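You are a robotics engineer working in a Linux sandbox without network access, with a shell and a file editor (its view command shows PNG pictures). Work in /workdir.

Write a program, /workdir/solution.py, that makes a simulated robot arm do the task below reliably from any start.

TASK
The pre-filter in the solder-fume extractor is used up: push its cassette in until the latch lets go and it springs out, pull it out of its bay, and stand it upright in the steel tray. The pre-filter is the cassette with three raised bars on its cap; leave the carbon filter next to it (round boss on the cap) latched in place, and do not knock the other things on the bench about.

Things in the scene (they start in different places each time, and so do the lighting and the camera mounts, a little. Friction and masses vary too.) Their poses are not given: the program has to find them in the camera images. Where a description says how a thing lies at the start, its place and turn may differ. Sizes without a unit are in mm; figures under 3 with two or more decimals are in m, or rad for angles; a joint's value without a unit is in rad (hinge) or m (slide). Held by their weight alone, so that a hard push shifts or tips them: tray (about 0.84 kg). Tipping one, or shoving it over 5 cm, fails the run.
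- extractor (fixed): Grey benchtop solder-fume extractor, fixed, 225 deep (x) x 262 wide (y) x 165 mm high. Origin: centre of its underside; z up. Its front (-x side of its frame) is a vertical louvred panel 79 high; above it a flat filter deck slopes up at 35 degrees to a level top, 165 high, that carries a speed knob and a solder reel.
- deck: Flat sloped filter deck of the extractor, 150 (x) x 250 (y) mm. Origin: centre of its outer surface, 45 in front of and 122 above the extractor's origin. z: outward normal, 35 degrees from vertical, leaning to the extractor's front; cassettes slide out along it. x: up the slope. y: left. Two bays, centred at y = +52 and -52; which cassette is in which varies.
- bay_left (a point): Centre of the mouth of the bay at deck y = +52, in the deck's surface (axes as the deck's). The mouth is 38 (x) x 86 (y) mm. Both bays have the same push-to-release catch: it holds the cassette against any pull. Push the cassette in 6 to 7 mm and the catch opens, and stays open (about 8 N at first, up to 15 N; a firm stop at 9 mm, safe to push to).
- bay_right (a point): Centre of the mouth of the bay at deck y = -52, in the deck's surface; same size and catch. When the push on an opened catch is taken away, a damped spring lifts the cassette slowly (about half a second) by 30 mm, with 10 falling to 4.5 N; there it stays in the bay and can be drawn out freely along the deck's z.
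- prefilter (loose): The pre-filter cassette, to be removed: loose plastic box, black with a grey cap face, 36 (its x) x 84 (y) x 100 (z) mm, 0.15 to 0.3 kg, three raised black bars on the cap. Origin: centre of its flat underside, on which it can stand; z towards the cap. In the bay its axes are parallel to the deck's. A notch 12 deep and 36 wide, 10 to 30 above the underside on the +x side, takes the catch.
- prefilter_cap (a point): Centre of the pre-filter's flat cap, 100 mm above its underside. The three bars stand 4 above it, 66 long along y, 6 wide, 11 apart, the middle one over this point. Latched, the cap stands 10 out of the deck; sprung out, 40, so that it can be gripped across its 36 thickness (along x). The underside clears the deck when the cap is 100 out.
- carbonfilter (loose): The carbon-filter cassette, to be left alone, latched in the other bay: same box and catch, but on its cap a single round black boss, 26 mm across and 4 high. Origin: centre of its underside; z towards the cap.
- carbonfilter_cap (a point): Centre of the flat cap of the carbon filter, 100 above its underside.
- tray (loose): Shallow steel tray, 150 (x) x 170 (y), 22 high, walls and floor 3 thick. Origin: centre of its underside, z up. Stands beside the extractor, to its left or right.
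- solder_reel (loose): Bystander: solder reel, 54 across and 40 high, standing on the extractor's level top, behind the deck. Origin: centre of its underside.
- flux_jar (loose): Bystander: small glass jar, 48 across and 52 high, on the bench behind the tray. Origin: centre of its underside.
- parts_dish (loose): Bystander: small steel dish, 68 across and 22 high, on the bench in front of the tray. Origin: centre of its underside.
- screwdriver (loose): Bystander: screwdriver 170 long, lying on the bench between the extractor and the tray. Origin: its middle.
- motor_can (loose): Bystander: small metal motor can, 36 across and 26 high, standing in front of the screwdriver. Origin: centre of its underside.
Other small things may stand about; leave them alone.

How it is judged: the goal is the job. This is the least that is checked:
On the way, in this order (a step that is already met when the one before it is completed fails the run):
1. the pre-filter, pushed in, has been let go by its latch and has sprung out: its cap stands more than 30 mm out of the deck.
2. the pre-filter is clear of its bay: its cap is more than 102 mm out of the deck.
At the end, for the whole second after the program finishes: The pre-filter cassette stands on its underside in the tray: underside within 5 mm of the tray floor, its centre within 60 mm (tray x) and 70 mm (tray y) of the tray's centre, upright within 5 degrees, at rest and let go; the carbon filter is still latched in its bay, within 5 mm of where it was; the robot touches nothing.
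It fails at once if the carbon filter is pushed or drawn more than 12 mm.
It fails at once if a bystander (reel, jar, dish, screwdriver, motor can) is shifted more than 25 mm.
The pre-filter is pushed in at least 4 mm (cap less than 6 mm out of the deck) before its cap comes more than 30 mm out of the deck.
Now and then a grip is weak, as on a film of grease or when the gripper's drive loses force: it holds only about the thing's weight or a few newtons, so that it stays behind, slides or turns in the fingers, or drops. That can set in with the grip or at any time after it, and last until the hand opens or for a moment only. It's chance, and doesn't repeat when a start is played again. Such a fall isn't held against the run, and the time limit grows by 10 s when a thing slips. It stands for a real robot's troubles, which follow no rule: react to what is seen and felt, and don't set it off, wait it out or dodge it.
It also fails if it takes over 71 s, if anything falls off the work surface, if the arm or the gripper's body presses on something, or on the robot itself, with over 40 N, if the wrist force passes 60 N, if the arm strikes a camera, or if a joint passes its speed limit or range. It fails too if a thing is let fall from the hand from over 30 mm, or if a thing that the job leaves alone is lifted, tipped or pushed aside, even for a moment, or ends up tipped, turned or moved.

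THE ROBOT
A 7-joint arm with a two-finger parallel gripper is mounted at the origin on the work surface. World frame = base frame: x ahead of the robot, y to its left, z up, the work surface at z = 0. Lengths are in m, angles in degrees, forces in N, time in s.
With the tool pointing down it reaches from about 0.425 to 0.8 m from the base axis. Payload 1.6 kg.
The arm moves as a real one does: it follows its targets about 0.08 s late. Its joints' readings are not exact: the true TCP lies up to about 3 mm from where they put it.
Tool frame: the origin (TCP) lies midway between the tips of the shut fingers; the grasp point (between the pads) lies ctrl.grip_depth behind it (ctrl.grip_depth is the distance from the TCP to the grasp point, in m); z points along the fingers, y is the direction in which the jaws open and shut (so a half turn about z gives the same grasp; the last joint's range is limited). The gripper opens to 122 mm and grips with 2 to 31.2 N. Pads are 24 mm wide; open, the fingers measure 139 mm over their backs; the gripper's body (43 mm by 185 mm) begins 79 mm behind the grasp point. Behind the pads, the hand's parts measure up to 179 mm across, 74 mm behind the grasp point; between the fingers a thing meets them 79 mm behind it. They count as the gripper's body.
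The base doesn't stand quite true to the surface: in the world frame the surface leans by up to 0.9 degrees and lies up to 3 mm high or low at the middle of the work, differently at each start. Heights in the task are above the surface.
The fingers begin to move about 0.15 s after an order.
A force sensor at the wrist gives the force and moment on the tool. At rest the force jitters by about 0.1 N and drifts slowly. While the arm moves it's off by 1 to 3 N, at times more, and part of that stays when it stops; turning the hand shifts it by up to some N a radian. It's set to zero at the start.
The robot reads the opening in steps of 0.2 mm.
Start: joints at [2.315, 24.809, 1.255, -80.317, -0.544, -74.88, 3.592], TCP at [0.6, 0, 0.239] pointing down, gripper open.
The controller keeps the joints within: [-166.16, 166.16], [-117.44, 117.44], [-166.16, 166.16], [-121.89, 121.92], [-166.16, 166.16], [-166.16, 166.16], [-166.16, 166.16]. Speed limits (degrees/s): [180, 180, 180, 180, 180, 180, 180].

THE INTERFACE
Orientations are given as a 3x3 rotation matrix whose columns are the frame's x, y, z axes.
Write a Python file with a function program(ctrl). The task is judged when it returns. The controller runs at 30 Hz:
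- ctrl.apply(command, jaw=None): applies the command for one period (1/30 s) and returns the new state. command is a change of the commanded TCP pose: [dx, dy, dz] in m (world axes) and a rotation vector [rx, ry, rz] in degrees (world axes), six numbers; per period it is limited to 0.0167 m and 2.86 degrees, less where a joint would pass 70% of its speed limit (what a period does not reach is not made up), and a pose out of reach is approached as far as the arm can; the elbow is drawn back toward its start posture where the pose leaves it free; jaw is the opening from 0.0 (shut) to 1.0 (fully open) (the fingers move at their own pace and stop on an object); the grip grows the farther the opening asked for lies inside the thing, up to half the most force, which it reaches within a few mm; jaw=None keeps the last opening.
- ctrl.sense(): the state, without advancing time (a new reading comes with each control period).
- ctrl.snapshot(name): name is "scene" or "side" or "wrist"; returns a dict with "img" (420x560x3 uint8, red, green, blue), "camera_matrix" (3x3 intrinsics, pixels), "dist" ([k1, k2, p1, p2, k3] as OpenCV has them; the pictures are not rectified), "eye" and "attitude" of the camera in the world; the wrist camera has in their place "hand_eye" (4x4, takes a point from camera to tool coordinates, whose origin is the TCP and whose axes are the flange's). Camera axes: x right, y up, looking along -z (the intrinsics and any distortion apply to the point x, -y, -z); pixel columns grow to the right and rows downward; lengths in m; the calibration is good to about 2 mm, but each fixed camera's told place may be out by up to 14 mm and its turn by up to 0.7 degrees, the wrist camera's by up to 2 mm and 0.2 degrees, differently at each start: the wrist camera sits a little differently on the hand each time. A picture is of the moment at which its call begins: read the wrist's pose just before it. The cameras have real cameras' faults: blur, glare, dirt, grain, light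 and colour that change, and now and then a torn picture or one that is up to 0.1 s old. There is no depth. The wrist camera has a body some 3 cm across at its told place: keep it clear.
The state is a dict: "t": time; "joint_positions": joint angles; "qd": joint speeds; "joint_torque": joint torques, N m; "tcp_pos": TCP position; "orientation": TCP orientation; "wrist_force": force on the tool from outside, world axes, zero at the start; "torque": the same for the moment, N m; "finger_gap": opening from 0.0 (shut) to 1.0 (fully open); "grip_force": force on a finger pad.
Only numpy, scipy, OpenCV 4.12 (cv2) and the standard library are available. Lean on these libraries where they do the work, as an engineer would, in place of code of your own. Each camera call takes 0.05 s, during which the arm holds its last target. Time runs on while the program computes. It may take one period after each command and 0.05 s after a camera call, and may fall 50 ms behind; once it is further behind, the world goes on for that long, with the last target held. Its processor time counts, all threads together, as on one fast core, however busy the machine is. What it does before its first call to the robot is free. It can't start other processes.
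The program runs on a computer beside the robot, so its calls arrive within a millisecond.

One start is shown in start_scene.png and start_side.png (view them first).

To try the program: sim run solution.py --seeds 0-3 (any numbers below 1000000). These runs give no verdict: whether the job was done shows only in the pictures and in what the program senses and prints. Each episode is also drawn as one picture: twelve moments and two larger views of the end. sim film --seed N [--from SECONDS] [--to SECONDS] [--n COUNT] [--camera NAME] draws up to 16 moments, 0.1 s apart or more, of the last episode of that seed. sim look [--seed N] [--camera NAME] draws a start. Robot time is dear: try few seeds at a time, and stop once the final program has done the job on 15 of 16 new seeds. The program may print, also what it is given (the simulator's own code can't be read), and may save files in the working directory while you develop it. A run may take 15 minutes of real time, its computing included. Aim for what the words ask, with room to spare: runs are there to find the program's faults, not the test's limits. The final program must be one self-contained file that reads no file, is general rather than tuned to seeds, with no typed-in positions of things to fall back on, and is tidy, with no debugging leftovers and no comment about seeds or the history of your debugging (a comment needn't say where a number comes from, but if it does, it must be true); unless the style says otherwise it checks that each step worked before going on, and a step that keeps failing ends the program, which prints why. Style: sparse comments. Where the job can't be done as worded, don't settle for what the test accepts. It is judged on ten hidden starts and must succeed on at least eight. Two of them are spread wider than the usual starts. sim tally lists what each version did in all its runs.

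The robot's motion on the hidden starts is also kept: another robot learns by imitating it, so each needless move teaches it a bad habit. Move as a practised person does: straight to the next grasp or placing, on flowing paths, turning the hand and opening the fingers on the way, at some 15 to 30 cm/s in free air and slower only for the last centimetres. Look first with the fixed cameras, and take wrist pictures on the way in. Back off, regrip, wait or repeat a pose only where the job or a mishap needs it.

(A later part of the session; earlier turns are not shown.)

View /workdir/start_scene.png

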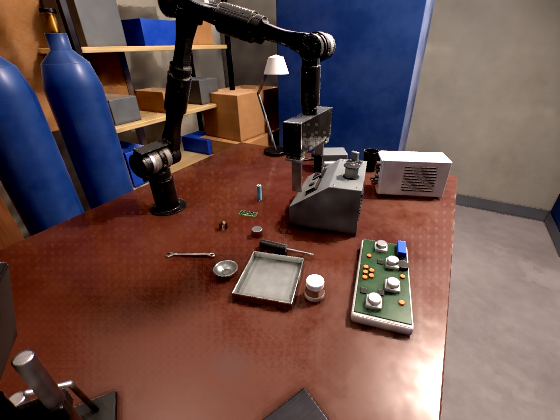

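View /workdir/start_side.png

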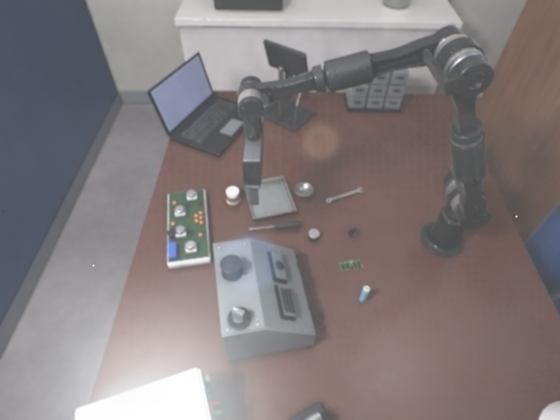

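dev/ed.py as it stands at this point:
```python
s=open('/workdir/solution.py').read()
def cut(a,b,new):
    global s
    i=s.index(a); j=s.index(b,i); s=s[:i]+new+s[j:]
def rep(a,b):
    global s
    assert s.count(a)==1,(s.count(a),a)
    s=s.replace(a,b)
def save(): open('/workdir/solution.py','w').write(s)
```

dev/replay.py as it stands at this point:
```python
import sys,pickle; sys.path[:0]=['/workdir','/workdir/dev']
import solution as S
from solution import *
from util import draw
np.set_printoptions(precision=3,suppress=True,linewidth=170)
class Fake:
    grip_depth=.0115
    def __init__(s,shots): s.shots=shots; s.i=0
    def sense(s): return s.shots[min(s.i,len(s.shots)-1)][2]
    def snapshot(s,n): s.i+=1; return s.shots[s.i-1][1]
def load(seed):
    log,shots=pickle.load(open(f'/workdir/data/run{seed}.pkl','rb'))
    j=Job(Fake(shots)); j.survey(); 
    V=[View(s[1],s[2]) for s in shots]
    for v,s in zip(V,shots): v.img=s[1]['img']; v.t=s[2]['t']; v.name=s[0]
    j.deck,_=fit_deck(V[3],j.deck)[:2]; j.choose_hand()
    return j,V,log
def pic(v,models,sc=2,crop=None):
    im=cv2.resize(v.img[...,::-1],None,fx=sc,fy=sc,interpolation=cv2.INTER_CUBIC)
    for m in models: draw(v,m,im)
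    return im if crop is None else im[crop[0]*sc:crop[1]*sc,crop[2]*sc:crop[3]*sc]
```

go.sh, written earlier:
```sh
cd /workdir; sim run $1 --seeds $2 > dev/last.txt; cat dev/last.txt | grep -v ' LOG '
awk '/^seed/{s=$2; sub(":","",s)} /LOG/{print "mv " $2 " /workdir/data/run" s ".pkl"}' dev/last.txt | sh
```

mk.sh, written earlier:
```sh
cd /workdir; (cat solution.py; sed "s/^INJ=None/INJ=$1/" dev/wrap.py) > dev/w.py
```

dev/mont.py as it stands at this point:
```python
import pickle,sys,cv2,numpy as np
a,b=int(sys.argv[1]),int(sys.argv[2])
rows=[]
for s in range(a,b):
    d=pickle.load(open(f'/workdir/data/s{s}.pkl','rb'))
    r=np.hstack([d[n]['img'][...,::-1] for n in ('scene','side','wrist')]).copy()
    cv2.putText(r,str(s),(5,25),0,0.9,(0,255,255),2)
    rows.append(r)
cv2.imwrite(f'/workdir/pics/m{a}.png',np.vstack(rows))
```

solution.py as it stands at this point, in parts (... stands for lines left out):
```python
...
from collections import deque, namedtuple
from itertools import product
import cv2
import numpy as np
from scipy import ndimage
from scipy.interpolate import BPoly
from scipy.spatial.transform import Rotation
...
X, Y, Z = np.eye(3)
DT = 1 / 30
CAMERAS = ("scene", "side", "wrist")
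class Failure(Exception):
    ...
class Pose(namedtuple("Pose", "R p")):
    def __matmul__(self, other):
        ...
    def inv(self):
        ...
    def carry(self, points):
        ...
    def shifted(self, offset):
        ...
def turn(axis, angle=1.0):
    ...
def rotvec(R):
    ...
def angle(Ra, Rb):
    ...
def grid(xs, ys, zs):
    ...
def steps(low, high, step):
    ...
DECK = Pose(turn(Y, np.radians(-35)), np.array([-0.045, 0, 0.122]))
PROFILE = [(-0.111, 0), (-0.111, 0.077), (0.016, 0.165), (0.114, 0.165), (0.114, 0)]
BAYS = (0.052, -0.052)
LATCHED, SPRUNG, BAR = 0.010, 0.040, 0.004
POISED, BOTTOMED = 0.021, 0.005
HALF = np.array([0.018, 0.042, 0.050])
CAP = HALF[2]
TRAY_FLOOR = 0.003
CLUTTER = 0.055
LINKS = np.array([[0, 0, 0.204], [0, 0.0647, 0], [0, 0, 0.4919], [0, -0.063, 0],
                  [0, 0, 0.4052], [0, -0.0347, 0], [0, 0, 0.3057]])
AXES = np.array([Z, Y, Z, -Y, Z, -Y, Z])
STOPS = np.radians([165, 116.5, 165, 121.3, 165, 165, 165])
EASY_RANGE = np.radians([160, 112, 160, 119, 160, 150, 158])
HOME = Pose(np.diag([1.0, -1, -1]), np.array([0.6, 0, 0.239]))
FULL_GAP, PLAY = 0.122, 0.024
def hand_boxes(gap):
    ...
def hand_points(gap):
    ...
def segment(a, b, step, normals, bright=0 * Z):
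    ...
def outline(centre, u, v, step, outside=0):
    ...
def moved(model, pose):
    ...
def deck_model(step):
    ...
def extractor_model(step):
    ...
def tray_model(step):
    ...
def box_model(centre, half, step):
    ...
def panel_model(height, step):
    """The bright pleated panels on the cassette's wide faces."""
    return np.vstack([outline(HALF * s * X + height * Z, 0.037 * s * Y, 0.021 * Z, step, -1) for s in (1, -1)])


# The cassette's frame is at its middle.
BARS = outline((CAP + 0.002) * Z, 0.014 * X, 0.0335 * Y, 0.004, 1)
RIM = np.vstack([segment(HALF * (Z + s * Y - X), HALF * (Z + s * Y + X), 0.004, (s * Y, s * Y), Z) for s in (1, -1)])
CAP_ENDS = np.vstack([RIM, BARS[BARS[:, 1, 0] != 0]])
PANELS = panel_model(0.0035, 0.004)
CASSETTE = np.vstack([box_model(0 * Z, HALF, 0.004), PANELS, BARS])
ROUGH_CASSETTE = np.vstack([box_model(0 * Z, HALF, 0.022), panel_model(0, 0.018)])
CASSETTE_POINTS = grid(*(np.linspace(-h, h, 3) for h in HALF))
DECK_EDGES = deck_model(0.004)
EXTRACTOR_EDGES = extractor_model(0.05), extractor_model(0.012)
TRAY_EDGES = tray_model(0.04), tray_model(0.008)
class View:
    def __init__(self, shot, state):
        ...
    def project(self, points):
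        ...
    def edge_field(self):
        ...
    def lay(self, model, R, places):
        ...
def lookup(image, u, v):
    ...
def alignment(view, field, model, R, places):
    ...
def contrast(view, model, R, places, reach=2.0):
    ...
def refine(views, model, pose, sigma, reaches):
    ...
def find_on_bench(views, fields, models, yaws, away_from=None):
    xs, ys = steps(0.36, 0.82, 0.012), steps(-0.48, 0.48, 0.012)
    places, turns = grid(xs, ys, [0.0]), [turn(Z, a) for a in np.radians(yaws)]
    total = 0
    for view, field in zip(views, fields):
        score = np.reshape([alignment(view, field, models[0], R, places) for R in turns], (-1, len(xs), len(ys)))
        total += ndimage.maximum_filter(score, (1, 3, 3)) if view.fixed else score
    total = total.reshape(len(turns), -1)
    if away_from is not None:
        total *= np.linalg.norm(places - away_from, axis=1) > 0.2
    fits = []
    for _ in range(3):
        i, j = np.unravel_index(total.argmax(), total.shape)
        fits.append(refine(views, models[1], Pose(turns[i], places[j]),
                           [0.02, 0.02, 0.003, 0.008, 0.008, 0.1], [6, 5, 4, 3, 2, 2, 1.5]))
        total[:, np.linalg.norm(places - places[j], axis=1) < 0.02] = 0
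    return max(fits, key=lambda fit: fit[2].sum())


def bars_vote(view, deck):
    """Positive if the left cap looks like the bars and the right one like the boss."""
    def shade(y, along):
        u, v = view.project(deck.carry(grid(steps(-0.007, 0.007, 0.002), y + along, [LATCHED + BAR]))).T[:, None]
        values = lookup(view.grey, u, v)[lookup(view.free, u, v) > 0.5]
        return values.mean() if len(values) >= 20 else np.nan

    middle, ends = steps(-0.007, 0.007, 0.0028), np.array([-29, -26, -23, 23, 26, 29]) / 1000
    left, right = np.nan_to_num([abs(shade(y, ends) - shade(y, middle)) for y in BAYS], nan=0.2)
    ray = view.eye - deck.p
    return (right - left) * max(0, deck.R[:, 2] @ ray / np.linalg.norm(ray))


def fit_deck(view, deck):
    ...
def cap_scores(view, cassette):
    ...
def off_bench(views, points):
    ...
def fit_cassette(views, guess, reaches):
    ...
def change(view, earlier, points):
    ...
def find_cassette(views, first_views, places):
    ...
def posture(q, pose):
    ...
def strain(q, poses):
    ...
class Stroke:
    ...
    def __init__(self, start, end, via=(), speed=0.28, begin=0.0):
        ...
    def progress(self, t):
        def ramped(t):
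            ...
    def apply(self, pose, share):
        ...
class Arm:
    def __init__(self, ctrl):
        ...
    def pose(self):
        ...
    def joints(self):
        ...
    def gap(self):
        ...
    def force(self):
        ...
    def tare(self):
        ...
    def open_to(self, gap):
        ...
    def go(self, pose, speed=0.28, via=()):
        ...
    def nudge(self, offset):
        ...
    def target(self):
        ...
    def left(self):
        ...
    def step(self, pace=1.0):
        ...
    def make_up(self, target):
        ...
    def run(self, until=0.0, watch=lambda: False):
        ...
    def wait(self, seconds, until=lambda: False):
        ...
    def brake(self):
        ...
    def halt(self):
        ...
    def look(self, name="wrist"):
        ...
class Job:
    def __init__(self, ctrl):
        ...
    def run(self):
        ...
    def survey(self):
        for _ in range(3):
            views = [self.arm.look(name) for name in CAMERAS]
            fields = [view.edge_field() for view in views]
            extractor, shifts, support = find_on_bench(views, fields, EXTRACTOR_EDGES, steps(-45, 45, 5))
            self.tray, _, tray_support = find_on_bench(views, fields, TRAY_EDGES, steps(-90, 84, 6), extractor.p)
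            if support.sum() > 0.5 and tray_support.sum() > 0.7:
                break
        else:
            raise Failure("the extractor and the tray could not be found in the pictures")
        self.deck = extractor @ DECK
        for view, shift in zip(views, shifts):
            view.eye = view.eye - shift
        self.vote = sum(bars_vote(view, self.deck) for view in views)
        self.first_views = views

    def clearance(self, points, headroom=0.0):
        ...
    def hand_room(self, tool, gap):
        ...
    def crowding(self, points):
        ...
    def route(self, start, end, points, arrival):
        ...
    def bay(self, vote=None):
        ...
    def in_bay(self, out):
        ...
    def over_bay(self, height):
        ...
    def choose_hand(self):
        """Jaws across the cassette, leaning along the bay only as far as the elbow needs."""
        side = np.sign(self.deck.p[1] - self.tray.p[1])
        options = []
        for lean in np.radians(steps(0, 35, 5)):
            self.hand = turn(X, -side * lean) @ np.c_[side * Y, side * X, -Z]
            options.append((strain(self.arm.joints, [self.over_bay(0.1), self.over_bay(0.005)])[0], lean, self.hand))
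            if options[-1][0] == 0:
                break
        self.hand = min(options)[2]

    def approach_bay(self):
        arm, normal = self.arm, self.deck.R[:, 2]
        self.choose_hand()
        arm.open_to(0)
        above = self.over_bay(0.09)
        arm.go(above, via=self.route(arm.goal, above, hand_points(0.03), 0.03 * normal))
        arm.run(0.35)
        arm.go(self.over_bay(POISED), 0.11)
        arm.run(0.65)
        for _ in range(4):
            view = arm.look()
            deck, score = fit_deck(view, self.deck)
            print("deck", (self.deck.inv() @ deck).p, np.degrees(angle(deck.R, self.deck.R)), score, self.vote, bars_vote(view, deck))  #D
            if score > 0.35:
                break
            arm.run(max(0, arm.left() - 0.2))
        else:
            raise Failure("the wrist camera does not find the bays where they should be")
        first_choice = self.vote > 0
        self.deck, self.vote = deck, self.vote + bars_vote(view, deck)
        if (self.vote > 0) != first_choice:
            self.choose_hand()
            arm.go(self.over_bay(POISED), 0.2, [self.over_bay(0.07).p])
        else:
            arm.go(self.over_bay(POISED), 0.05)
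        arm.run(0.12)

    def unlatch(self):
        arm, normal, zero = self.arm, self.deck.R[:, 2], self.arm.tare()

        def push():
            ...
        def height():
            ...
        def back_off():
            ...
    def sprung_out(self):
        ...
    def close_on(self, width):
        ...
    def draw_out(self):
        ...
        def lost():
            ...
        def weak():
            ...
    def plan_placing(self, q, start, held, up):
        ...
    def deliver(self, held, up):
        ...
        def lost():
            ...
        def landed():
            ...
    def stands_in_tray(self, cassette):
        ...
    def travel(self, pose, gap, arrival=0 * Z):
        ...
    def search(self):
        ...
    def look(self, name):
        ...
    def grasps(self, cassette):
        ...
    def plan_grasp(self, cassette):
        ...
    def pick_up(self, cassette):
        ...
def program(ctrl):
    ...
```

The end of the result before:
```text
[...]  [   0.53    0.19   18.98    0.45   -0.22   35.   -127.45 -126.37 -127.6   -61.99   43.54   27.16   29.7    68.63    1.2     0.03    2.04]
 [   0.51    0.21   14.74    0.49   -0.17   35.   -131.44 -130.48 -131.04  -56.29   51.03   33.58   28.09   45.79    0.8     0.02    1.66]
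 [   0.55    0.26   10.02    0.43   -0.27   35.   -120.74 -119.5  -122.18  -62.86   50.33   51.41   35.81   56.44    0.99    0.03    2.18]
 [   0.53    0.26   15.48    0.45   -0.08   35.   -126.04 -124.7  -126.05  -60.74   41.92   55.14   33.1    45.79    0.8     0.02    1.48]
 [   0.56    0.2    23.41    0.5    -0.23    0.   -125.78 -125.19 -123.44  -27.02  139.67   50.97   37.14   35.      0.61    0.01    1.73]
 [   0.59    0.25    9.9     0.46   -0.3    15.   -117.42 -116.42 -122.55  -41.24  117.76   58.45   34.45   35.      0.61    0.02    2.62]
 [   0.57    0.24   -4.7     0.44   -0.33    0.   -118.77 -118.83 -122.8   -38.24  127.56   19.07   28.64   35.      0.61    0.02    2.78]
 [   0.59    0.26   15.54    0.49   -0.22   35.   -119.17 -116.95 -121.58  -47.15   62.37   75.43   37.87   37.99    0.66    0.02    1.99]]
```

```bash
cd /workdir; python3 - <<'E'
import sys; sys.path.insert(0,'dev')
from ed import *
cut("        side = np.sign(self.deck.p[1] - self.tray.p[1])","    def approach_bay",'''        outward, options = np.sign(self.deck.p[1] - self.tray.p[1]), []
        for side, lean in product((outward, -outward), np.radians(steps(0, 35, 5))):
            self.hand = turn(X, -side * lean) @ np.c_[side * Y, side * X, -Z]
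            worst, _ = strain(self.arm.joints, [self.over_bay(0.1), self.over_bay(0.005)])
            options.append((worst, self.hand))
            if worst == 0:
                break
        self.hand = min(options, key=lambda option: option[0])[1]

''')
save()
E
export OMP_NUM_THREADS=1 OPENBLAS_NUM_THREADS=1; python3 dev/t10.py
bash dev/mk.sh None; sed -i 's/np.radians(steps(0, 35, 5))):/np.radians(steps(0, 10, 5))):/; s/product((outward, -outward),/product((outward,),/' dev/w.py; bash dev/go.sh dev/w.py 26;  python3 dev/t6.py 26 >/dev/null
```

View /workdir/pics/plot.png

```text
x y yaw tx ty lean q4a q4g q4c q6c q7c r1 r2 turn cost t T
[   0.51   -0.27  -23.99    0.43   -0.34    0.   -124.46 -123.02 -122.93  -71.25   21.68   19.07   12.     35.      0.61    0.01    1.33]
[   0.52   -0.26  -21.13    0.45   -0.32    0.   -120.15 -119.26 -122.05  -58.07   40.37   21.69   15.56   35.      0.61    0.01    1.66]
[   0.54   -0.22  -10.14    0.48   -0.23    0.   -118.2  -117.75 -119.16  -51.14   77.68   26.78   22.34   35.      0.61    0.02    2.  ]
[   0.58    0.19    2.14    0.56   -0.1     5.   -117.15 -116.73 -117.2   -46.35   93.87   29.44   27.27   35.      0.61    0.02    2.26]
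[   0.6     0.23   11.21    0.62    0.2    20.   -113.81 -113.95 -114.65  -39.48  106.23   48.26   31.1    35.      0.61    0.02    2.52]
[   0.62    0.27   20.99    0.69    0.29   35.   -102.43 -102.34 -106.83  -30.72  123.57   73.13   36.53   37.99    0.66    0.02    2.83]
[  0.63   0.27  23.77   0.7    0.34  35.   -92.89 -94.   -99.62 -24.1  134.88  75.91  38.    56.44   0.99   0.03   3.08]
[[   0.56    0.27   20.5     0.54   -0.24   35.   -117.78 -116.   -122.47  -45.39   69.61   72.86   33.27   37.99    0.66    0.02    2.42]
 [   0.55    0.27    0.51    0.48   -0.31    5.   -118.06 -118.16 -122.5   -41.68  121.72   24.1    28.55   35.      0.61    0.02    2.77]
 [   0.57    0.22   13.5     0.45   -0.26   35.   -116.89 -115.43 -121.95  -53.23   58.35   42.77   32.51   45.79    0.8     0.02    2.35]
 [   0.52    0.2     5.34    0.54   -0.34   30.   -118.65 -118.58 -122.93  -50.59   77.43   26.65   31.5    37.99    0.66    0.02    2.69]
 [   0.51    0.2    -3.52    0.47   -0.3    20.   -117.8  -118.62 -122.14  -51.06   81.16   26.27   27.16   37.99    0.66    0.02    2.57]
 [   0.52   -0.23  -13.58    0.45    0.28   30.   -118.14 -117.47 -121.66  -43.61   84.53   38.5    36.09   37.99    0.66    0.02    2.07]
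 [   0.53    0.19   18.98    0.45   -0.22   35.   -124.46 -123.02 -122.84  -54.24   24.3    26.45   29.26   35.      0.61    0.01    2.05]
 [   0.51    0.21   14.74    0.49   -0.17   35.   -123.82 -122.74 -121.71  -58.15   32.04   26.75   31.18   35.      0.61    0.01    1.66]
 [   0.55    0.26   10.02    0.43   -0.27   35.   -120.74 -119.5  -122.18  -62.86   50.33   51.41   35.81   56.44    0.99    0.03    2.18]
 [   0.59    0.25    9.9     0.46   -0.3    15.   -117.42 -116.42 -122.55  -41.24  117.76   58.45   34.45   35.      0.61    0.02    2.62]
 [   0.57    0.24   -4.7     0.44   -0.33    0.   -118.77 -118.83 -122.8   -38.24  127.56   19.07   28.64   35.      0.61    0.02    2.78]]
seed 26: ran (11.18 s, 0.43 s of it while the program computed)
  peaks (forces smoothed over 0.04 s; joint_speed as a share of its limit): {'wrist_N': 34.23, 'joint_speed': 0.7}
  printed:
    deck [-0.0003 -0.0051 -0.0048] 0.2794957100591292 0.5178893 -0.3040795740060069 0.15620110649237826
    push 0.015847789724100732 0.005000000000000016 25.083006794157825 [-0.0003 -0.0036  0.0071]
    cap [0.    0.001 0.002] 0.47618937 0.14667234
    grip [ 0.008  -0.7092  2.1977] [-0.0007 -0.0031  0.0104]
    cap [0.    0.002 0.002] 0.4707998 0.1607264
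    down 0.6152970256318664 [-0.0007 -0.0007 -0.0007] [0.176  0.4206 4.735 ]
    stands 0.67033684
    The pre-filter stands in the tray.
    q4 min -121.9  q6 max -10.0  q7 absmax 132
seed 26 drawn, picture: /workdir/pics/film_56_26.png
1 run
```

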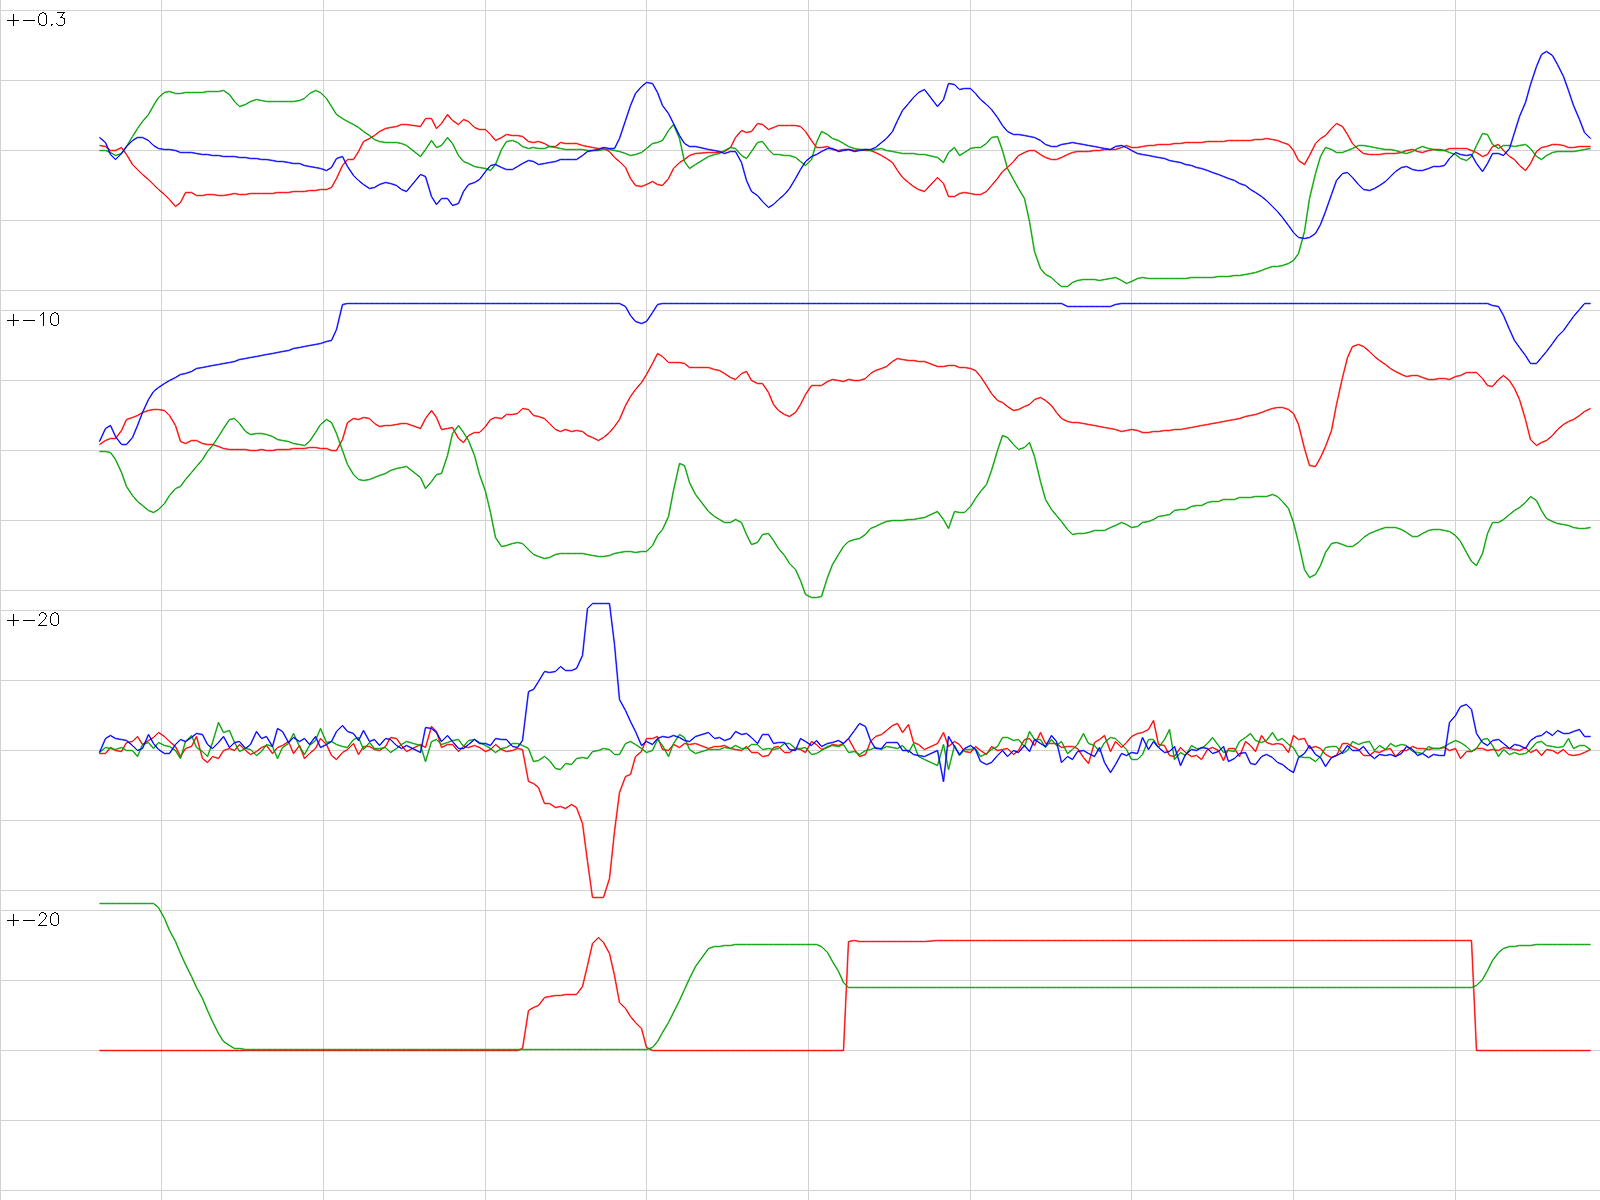

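```bash
cd /workdir; cat > dev/t11.py <<'E'
from replay import *
import glob,os
a=np.radians(steps(0,345,15)); o=np.c_[np.cos(a),np.sin(a),0*a]
BOSS=np.array([[0.013*d+(CAP+.002)*Z,np.cross(Z,d),Z,Z,d] for d in o])
ENDS=BARS[BARS[:,1,0]!=0]
def vote2(v,deck):
    out=[]
    for y in BAYS:
        pl=deck.carry(grid(steps(-.002,.002,.002),y+steps(-.002,.002,.002),[LATCHED-CAP]))
        out.append([contrast(v,m,deck.R,pl).max() for m in (ENDS,BOSS)])
    return np.array(out)
def w(v,deck):
    ray=v.eye-deck.p; return max(0,deck.R[:,2]@ray/np.linalg.norm(ray))
for s in range(2,28):
    if not os.path.exists(f'data/run{s}.pkl'): continue
    log,shots=pickle.load(open(f'data/run{s}.pkl','rb'))
    j=Job(Fake(shots)); j.survey(); sg=np.sign(j.vote)
    v=View(shots[3][1],shots[3][2]); d,sc=fit_deck(v,j.deck)
    e=[vote2(u,j.deck) for u in j.first_views]; c=vote2(v,d)
    f=lambda e:sg*(e[0,0]-e[0,1]-e[1,0]+e[1,1])
    print(s,'old',np.array([sg*bars_vote(u,j.deck) for u in j.first_views]).round(2),'%.2f'%(sg*bars_vote(v,d)),'new',np.array([f(x)*w(u,j.deck) for x,u in zip(e,j.first_views)]).round(2),'%.2f'%(f(c)*w(v,d)),c[::int(sg)].ravel().round(2),'%.2f'%sc)
E
export OMP_NUM_THREADS=1 OPENBLAS_NUM_THREADS=1; python3 dev/t11.py
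```

```text
2 old [0.   0.36 0.01] 0.30 new [-0.    1.3   0.26] 0.84 [0.45 0.03 0.04 0.54] 0.70
3 old [0.05 0.1  0.04] 0.41 new [0.06 0.23 0.32] 1.11 [ 0.65  0.18 -0.01  0.68] 0.86
4 old [-0.   0.2  0.1] 0.08 new [-0.03  1.14  0.47] 0.83 [0.7  0.15 0.12 0.42] 0.88
5 old [0.01 0.16 0.07] 0.46 new [-0.01  0.36  0.36] 0.88 [0.5  0.13 0.03 0.61] 0.78
6 old [-0.    0.28  0.15] 0.15 new [0.13 1.09 0.45] 0.87 [ 0.62 -0.04  0.06  0.37] 0.78
7 old [0.01 0.18 0.05] 0.31 new [0.01 0.25 0.35] 0.81 [0.61 0.14 0.04 0.44] 0.78
8 old [-0.03  0.27  0.19] 0.14 new [0.05 0.96 0.61] 0.63 [ 0.36  0.12 -0.01  0.62] 0.68
9 old [0.1  0.02 0.06] 0.11 new [0.24 0.51 0.23] 0.94 [0.61 0.1  0.01 0.58] 0.81
10 old [0.   0.32 0.16] 0.02 new [0.   1.28 0.58] 1.05 [ 0.7   0.12 -0.01  0.5 ] 0.82
11 old [-0.    0.25  0.07] 0.26 new [-0.01  0.94  0.31] 0.82 [ 0.33 -0.01  0.02  0.56] 0.65
12 old [0.02 0.13 0.08] 0.46 new [ 0.1  -0.15  0.38] 1.17 [0.79 0.17 0.02 0.63] 0.88
13 old [-0.01  0.18  0.11] 0.54 new [-0.01  0.3   0.44] 1.18 [0.67 0.11 0.01 0.77] 0.81
14 old [0.2  0.11 0.06] 0.30 new [0.43 0.23 0.39] 1.09 [0.81 0.23 0.01 0.53] 0.88
15 old [0.   0.36 0.11] 0.30 new [-0.    1.38  0.44] 1.30 [ 0.82  0.08 -0.02  0.6 ] 0.86
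16 old [0.05 0.21 0.13] 0.48 new [0.01 0.25 0.4 ] 1.40 [0.76 0.13 0.03 0.84] 0.89
17 old [0.01 0.33 0.19] 0.13 new [0.03 0.96 0.54] 1.01 [0.67 0.11 0.1  0.72] 0.82
18 old [0.01 0.17 0.19] 0.02 new [0.02 1.26 0.72] 0.95 [0.48 0.04 0.03 0.71] 0.57
19 old [0.02 0.2  0.05] 0.16 new [0.02 1.07 0.22] 1.10 [0.75 0.11 0.02 0.76] 0.78
20 old [0.14 0.08 0.07] 0.14 new [-0.01  0.25  0.36] 0.80 [0.64 0.03 0.02 0.23] 0.84
21 old [0.   0.38 0.12] 0.15 new [0.03 1.17 0.44] 0.79 [0.83 0.28 0.05 0.43] 0.80
24 old [0.06 0.15 0.1 ] 0.46 new [0.19 0.38 0.46] 1.34 [ 0.77  0.16 -0.02  0.73] 0.88
25 old [0.02 0.28 0.05] 0.10 new [0.05 0.67 0.12] 1.02 [ 0.69  0.13 -0.01  0.72] 0.80
26 old [-0.04  0.25  0.09] -0.16 new [0.16 1.05 0.53] 0.32 [ 0.4   0.26 -0.06  0.13] 0.52
27 old [0.   0.19 0.16] 0.30 new [0.04 0.48 0.49] 1.15 [0.73 0.15 0.01 0.61] 0.85
```

```bash
cd /workdir; python3 - <<'E'
import sys; sys.path.insert(0,'dev')
from ed import *
cut("    def shade(y, along):","    ray = view.eye - deck.p",'''    def bars_over_boss(y):
        places = deck.carry(grid(steps(-0.002, 0.002, 0.002), y + steps(-0.002, 0.002, 0.002), [LATCHED - CAP]))
        return contrast(view, BAR_ENDS, deck.R, places).max() - contrast(view, BOSS, deck.R, places).max()

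''')
rep("return (right - left) * max(","return (bars_over_boss(BAYS[0]) - bars_over_boss(BAYS[1])) * max(")
rep("CAP_ENDS = np.vstack([RIM, BARS[BARS[:, 1, 0] != 0]])\n",'''BAR_ENDS = BARS[BARS[:, 1, 0] != 0]
CAP_ENDS = np.vstack([RIM, BAR_ENDS])
BOSS = np.array([[0.013 * out + (CAP + 0.002) * Z, np.cross(Z, out), Z, Z, out]
                 for out in turn(Z, np.radians(steps(0, 345, 15))[:, None]) @ X])
''')
cut("        for _ in range(4):\n            view = arm.look()","        if (self.vote > 0) != first_choice",'''        first_choice = self.vote > 0
        for _ in range(4):
            view = arm.look()
            deck, score = fit_deck(view, self.deck)
            print("deck", (self.deck.inv() @ deck).p, np.degrees(angle(deck.R, self.deck.R)), score, self.vote, bars_vote(view, deck))  #D
            if score > 0.35:
                self.deck, self.vote = deck, self.vote + 2 * bars_vote(view, deck)
                if abs(self.vote) > 0.8:
                    break
            arm.run(max(0, arm.left() - 0.15))
        else:
            raise Failure("the wrist camera cannot make out the bays and their caps")
''')
rep("    for _ in range(3):\n        i, j","    for _ in range(4):\n        i, j")
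rep("axis=1) < 0.02] = 0","axis=1) < 0.025] = 0")
save()
E
cat > dev/t12.py <<'E'
from replay import *
for s in range(24):
    d=pickle.load(open(f'data/s{s}.pkl','rb'))
    V=[View(d[n],d['state']) for n in CAMERAS]; F=[v.edge_field() for v in V]
    e=find_on_bench(V,F,EXTRACTOR_EDGES,steps(-45,45,5)); e2=find_on_bench(V,F,EXTRACTOR_EDGES,steps(-45,45,5),e[0].p)
    t=find_on_bench(V,F,TRAY_EDGES,steps(-90,84,6),e[0].p); t2=find_on_bench(V,F,TRAY_EDGES,steps(-90,84,6),t[0].p)
    for v,o in zip(V,e[1]): v.eye=v.eye-o
    print(s,np.array([x[2].sum() for x in (e,e2,t,t2)]),t[0].p,t2[0].p,'%.2f'%sum(bars_vote(v,e[0]@DECK) for v in V))
E
export OMP_NUM_THREADS=1 OPENBLAS_NUM_THREADS=1; python3 dev/t12.py
```

```text
0 [0.692 0.245 1.042 0.651] [ 0.542 -0.179  0.004] [0.7   0.053 0.   ] 1.14
1 [0.802 0.242 1.301 0.795] [0.658 0.269 0.003] [ 0.558 -0.161  0.001] -0.60
2 [0.678 0.167 1.105 0.681] [ 0.596 -0.132  0.002] [ 0.538  0.16  -0.001] -1.31
3 [0.86  0.182 1.389 0.798] [0.583 0.255 0.005] [ 0.564 -0.164 -0.   ] 0.62
4 [0.795 0.277 1.329 1.199] [ 0.636 -0.3    0.005] [ 0.828 -0.119 -0.   ] -1.59
5 [0.872 0.168 1.43  0.747] [ 0.669  0.175 -0.001] [ 0.497 -0.172 -0.   ] 0.71
6 [0.945 0.427 1.377 0.587] [ 0.675 -0.122  0.005] [0.541 0.274 0.   ] -1.67
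7 [0.802 0.149 1.366 1.07 ] [0.672 0.245 0.007] [ 0.816 -0.057 -0.001] 0.61
8 [0.804 0.143 1.231 0.533] [ 0.642 -0.118 -0.003] [0.623 0.133 0.   ] 1.62
9 [0.854 0.156 1.097 0.563] [ 0.63   0.281 -0.001] [ 0.603 -0.111  0.001] -0.98
10 [0.92  0.298 1.316 1.102] [ 0.629 -0.27   0.004] [ 0.822 -0.079  0.   ] -1.86
11 [1.019 0.147 1.365 0.619] [ 0.501 -0.209  0.002] [0.727 0.007 0.   ] -1.24
12 [0.922 0.193 1.469 0.626] [0.516 0.17  0.003] [ 0.526 -0.179  0.001] 0.33
13 [0.964 0.166 1.303 0.959] [0.59  0.295 0.005] [ 0.827 -0.056 -0.   ] 0.74
14 [0.843 0.169 1.231 0.526] [0.522 0.138 0.004] [0.706 0.067 0.   ] 1.04
15 [0.792 0.141 1.368 0.463] [ 0.549 -0.141  0.001] [ 0.58   0.311 -0.   ] -1.81
16 [0.781 0.104 1.376 0.601] [0.473 0.269 0.005] [ 0.69  -0.096 -0.001] 0.67
17 [0.995 0.256 1.158 0.728] [ 0.554 -0.317  0.001] [ 0.649  0.157 -0.   ] 1.53
18 [0.633 0.226 0.974 0.559] [0.449 0.165 0.001] [ 0.694  0.013 -0.   ] -2.00
19 [0.866 0.294 1.328 0.61 ] [0.647 0.245 0.005] [0.674 0.041 0.001] -1.30
20 [0.946 0.178 1.403 0.81 ] [0.493 0.297 0.003] [ 0.588 -0.282 -0.002] 0.58
21 [0.827 0.19  1.065 0.939] [ 0.5   -0.098  0.005] [ 0.813 -0.06   0.   ] 1.64
22 [0.856 0.212 1.247 0.829] [0.453 0.313 0.002] [ 0.591 -0.289  0.001] -0.97
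23 [0.734 0.236 1.245 0.536] [ 0.624 -0.273  0.004] [ 0.704 -0.081 -0.001] -1.82
```

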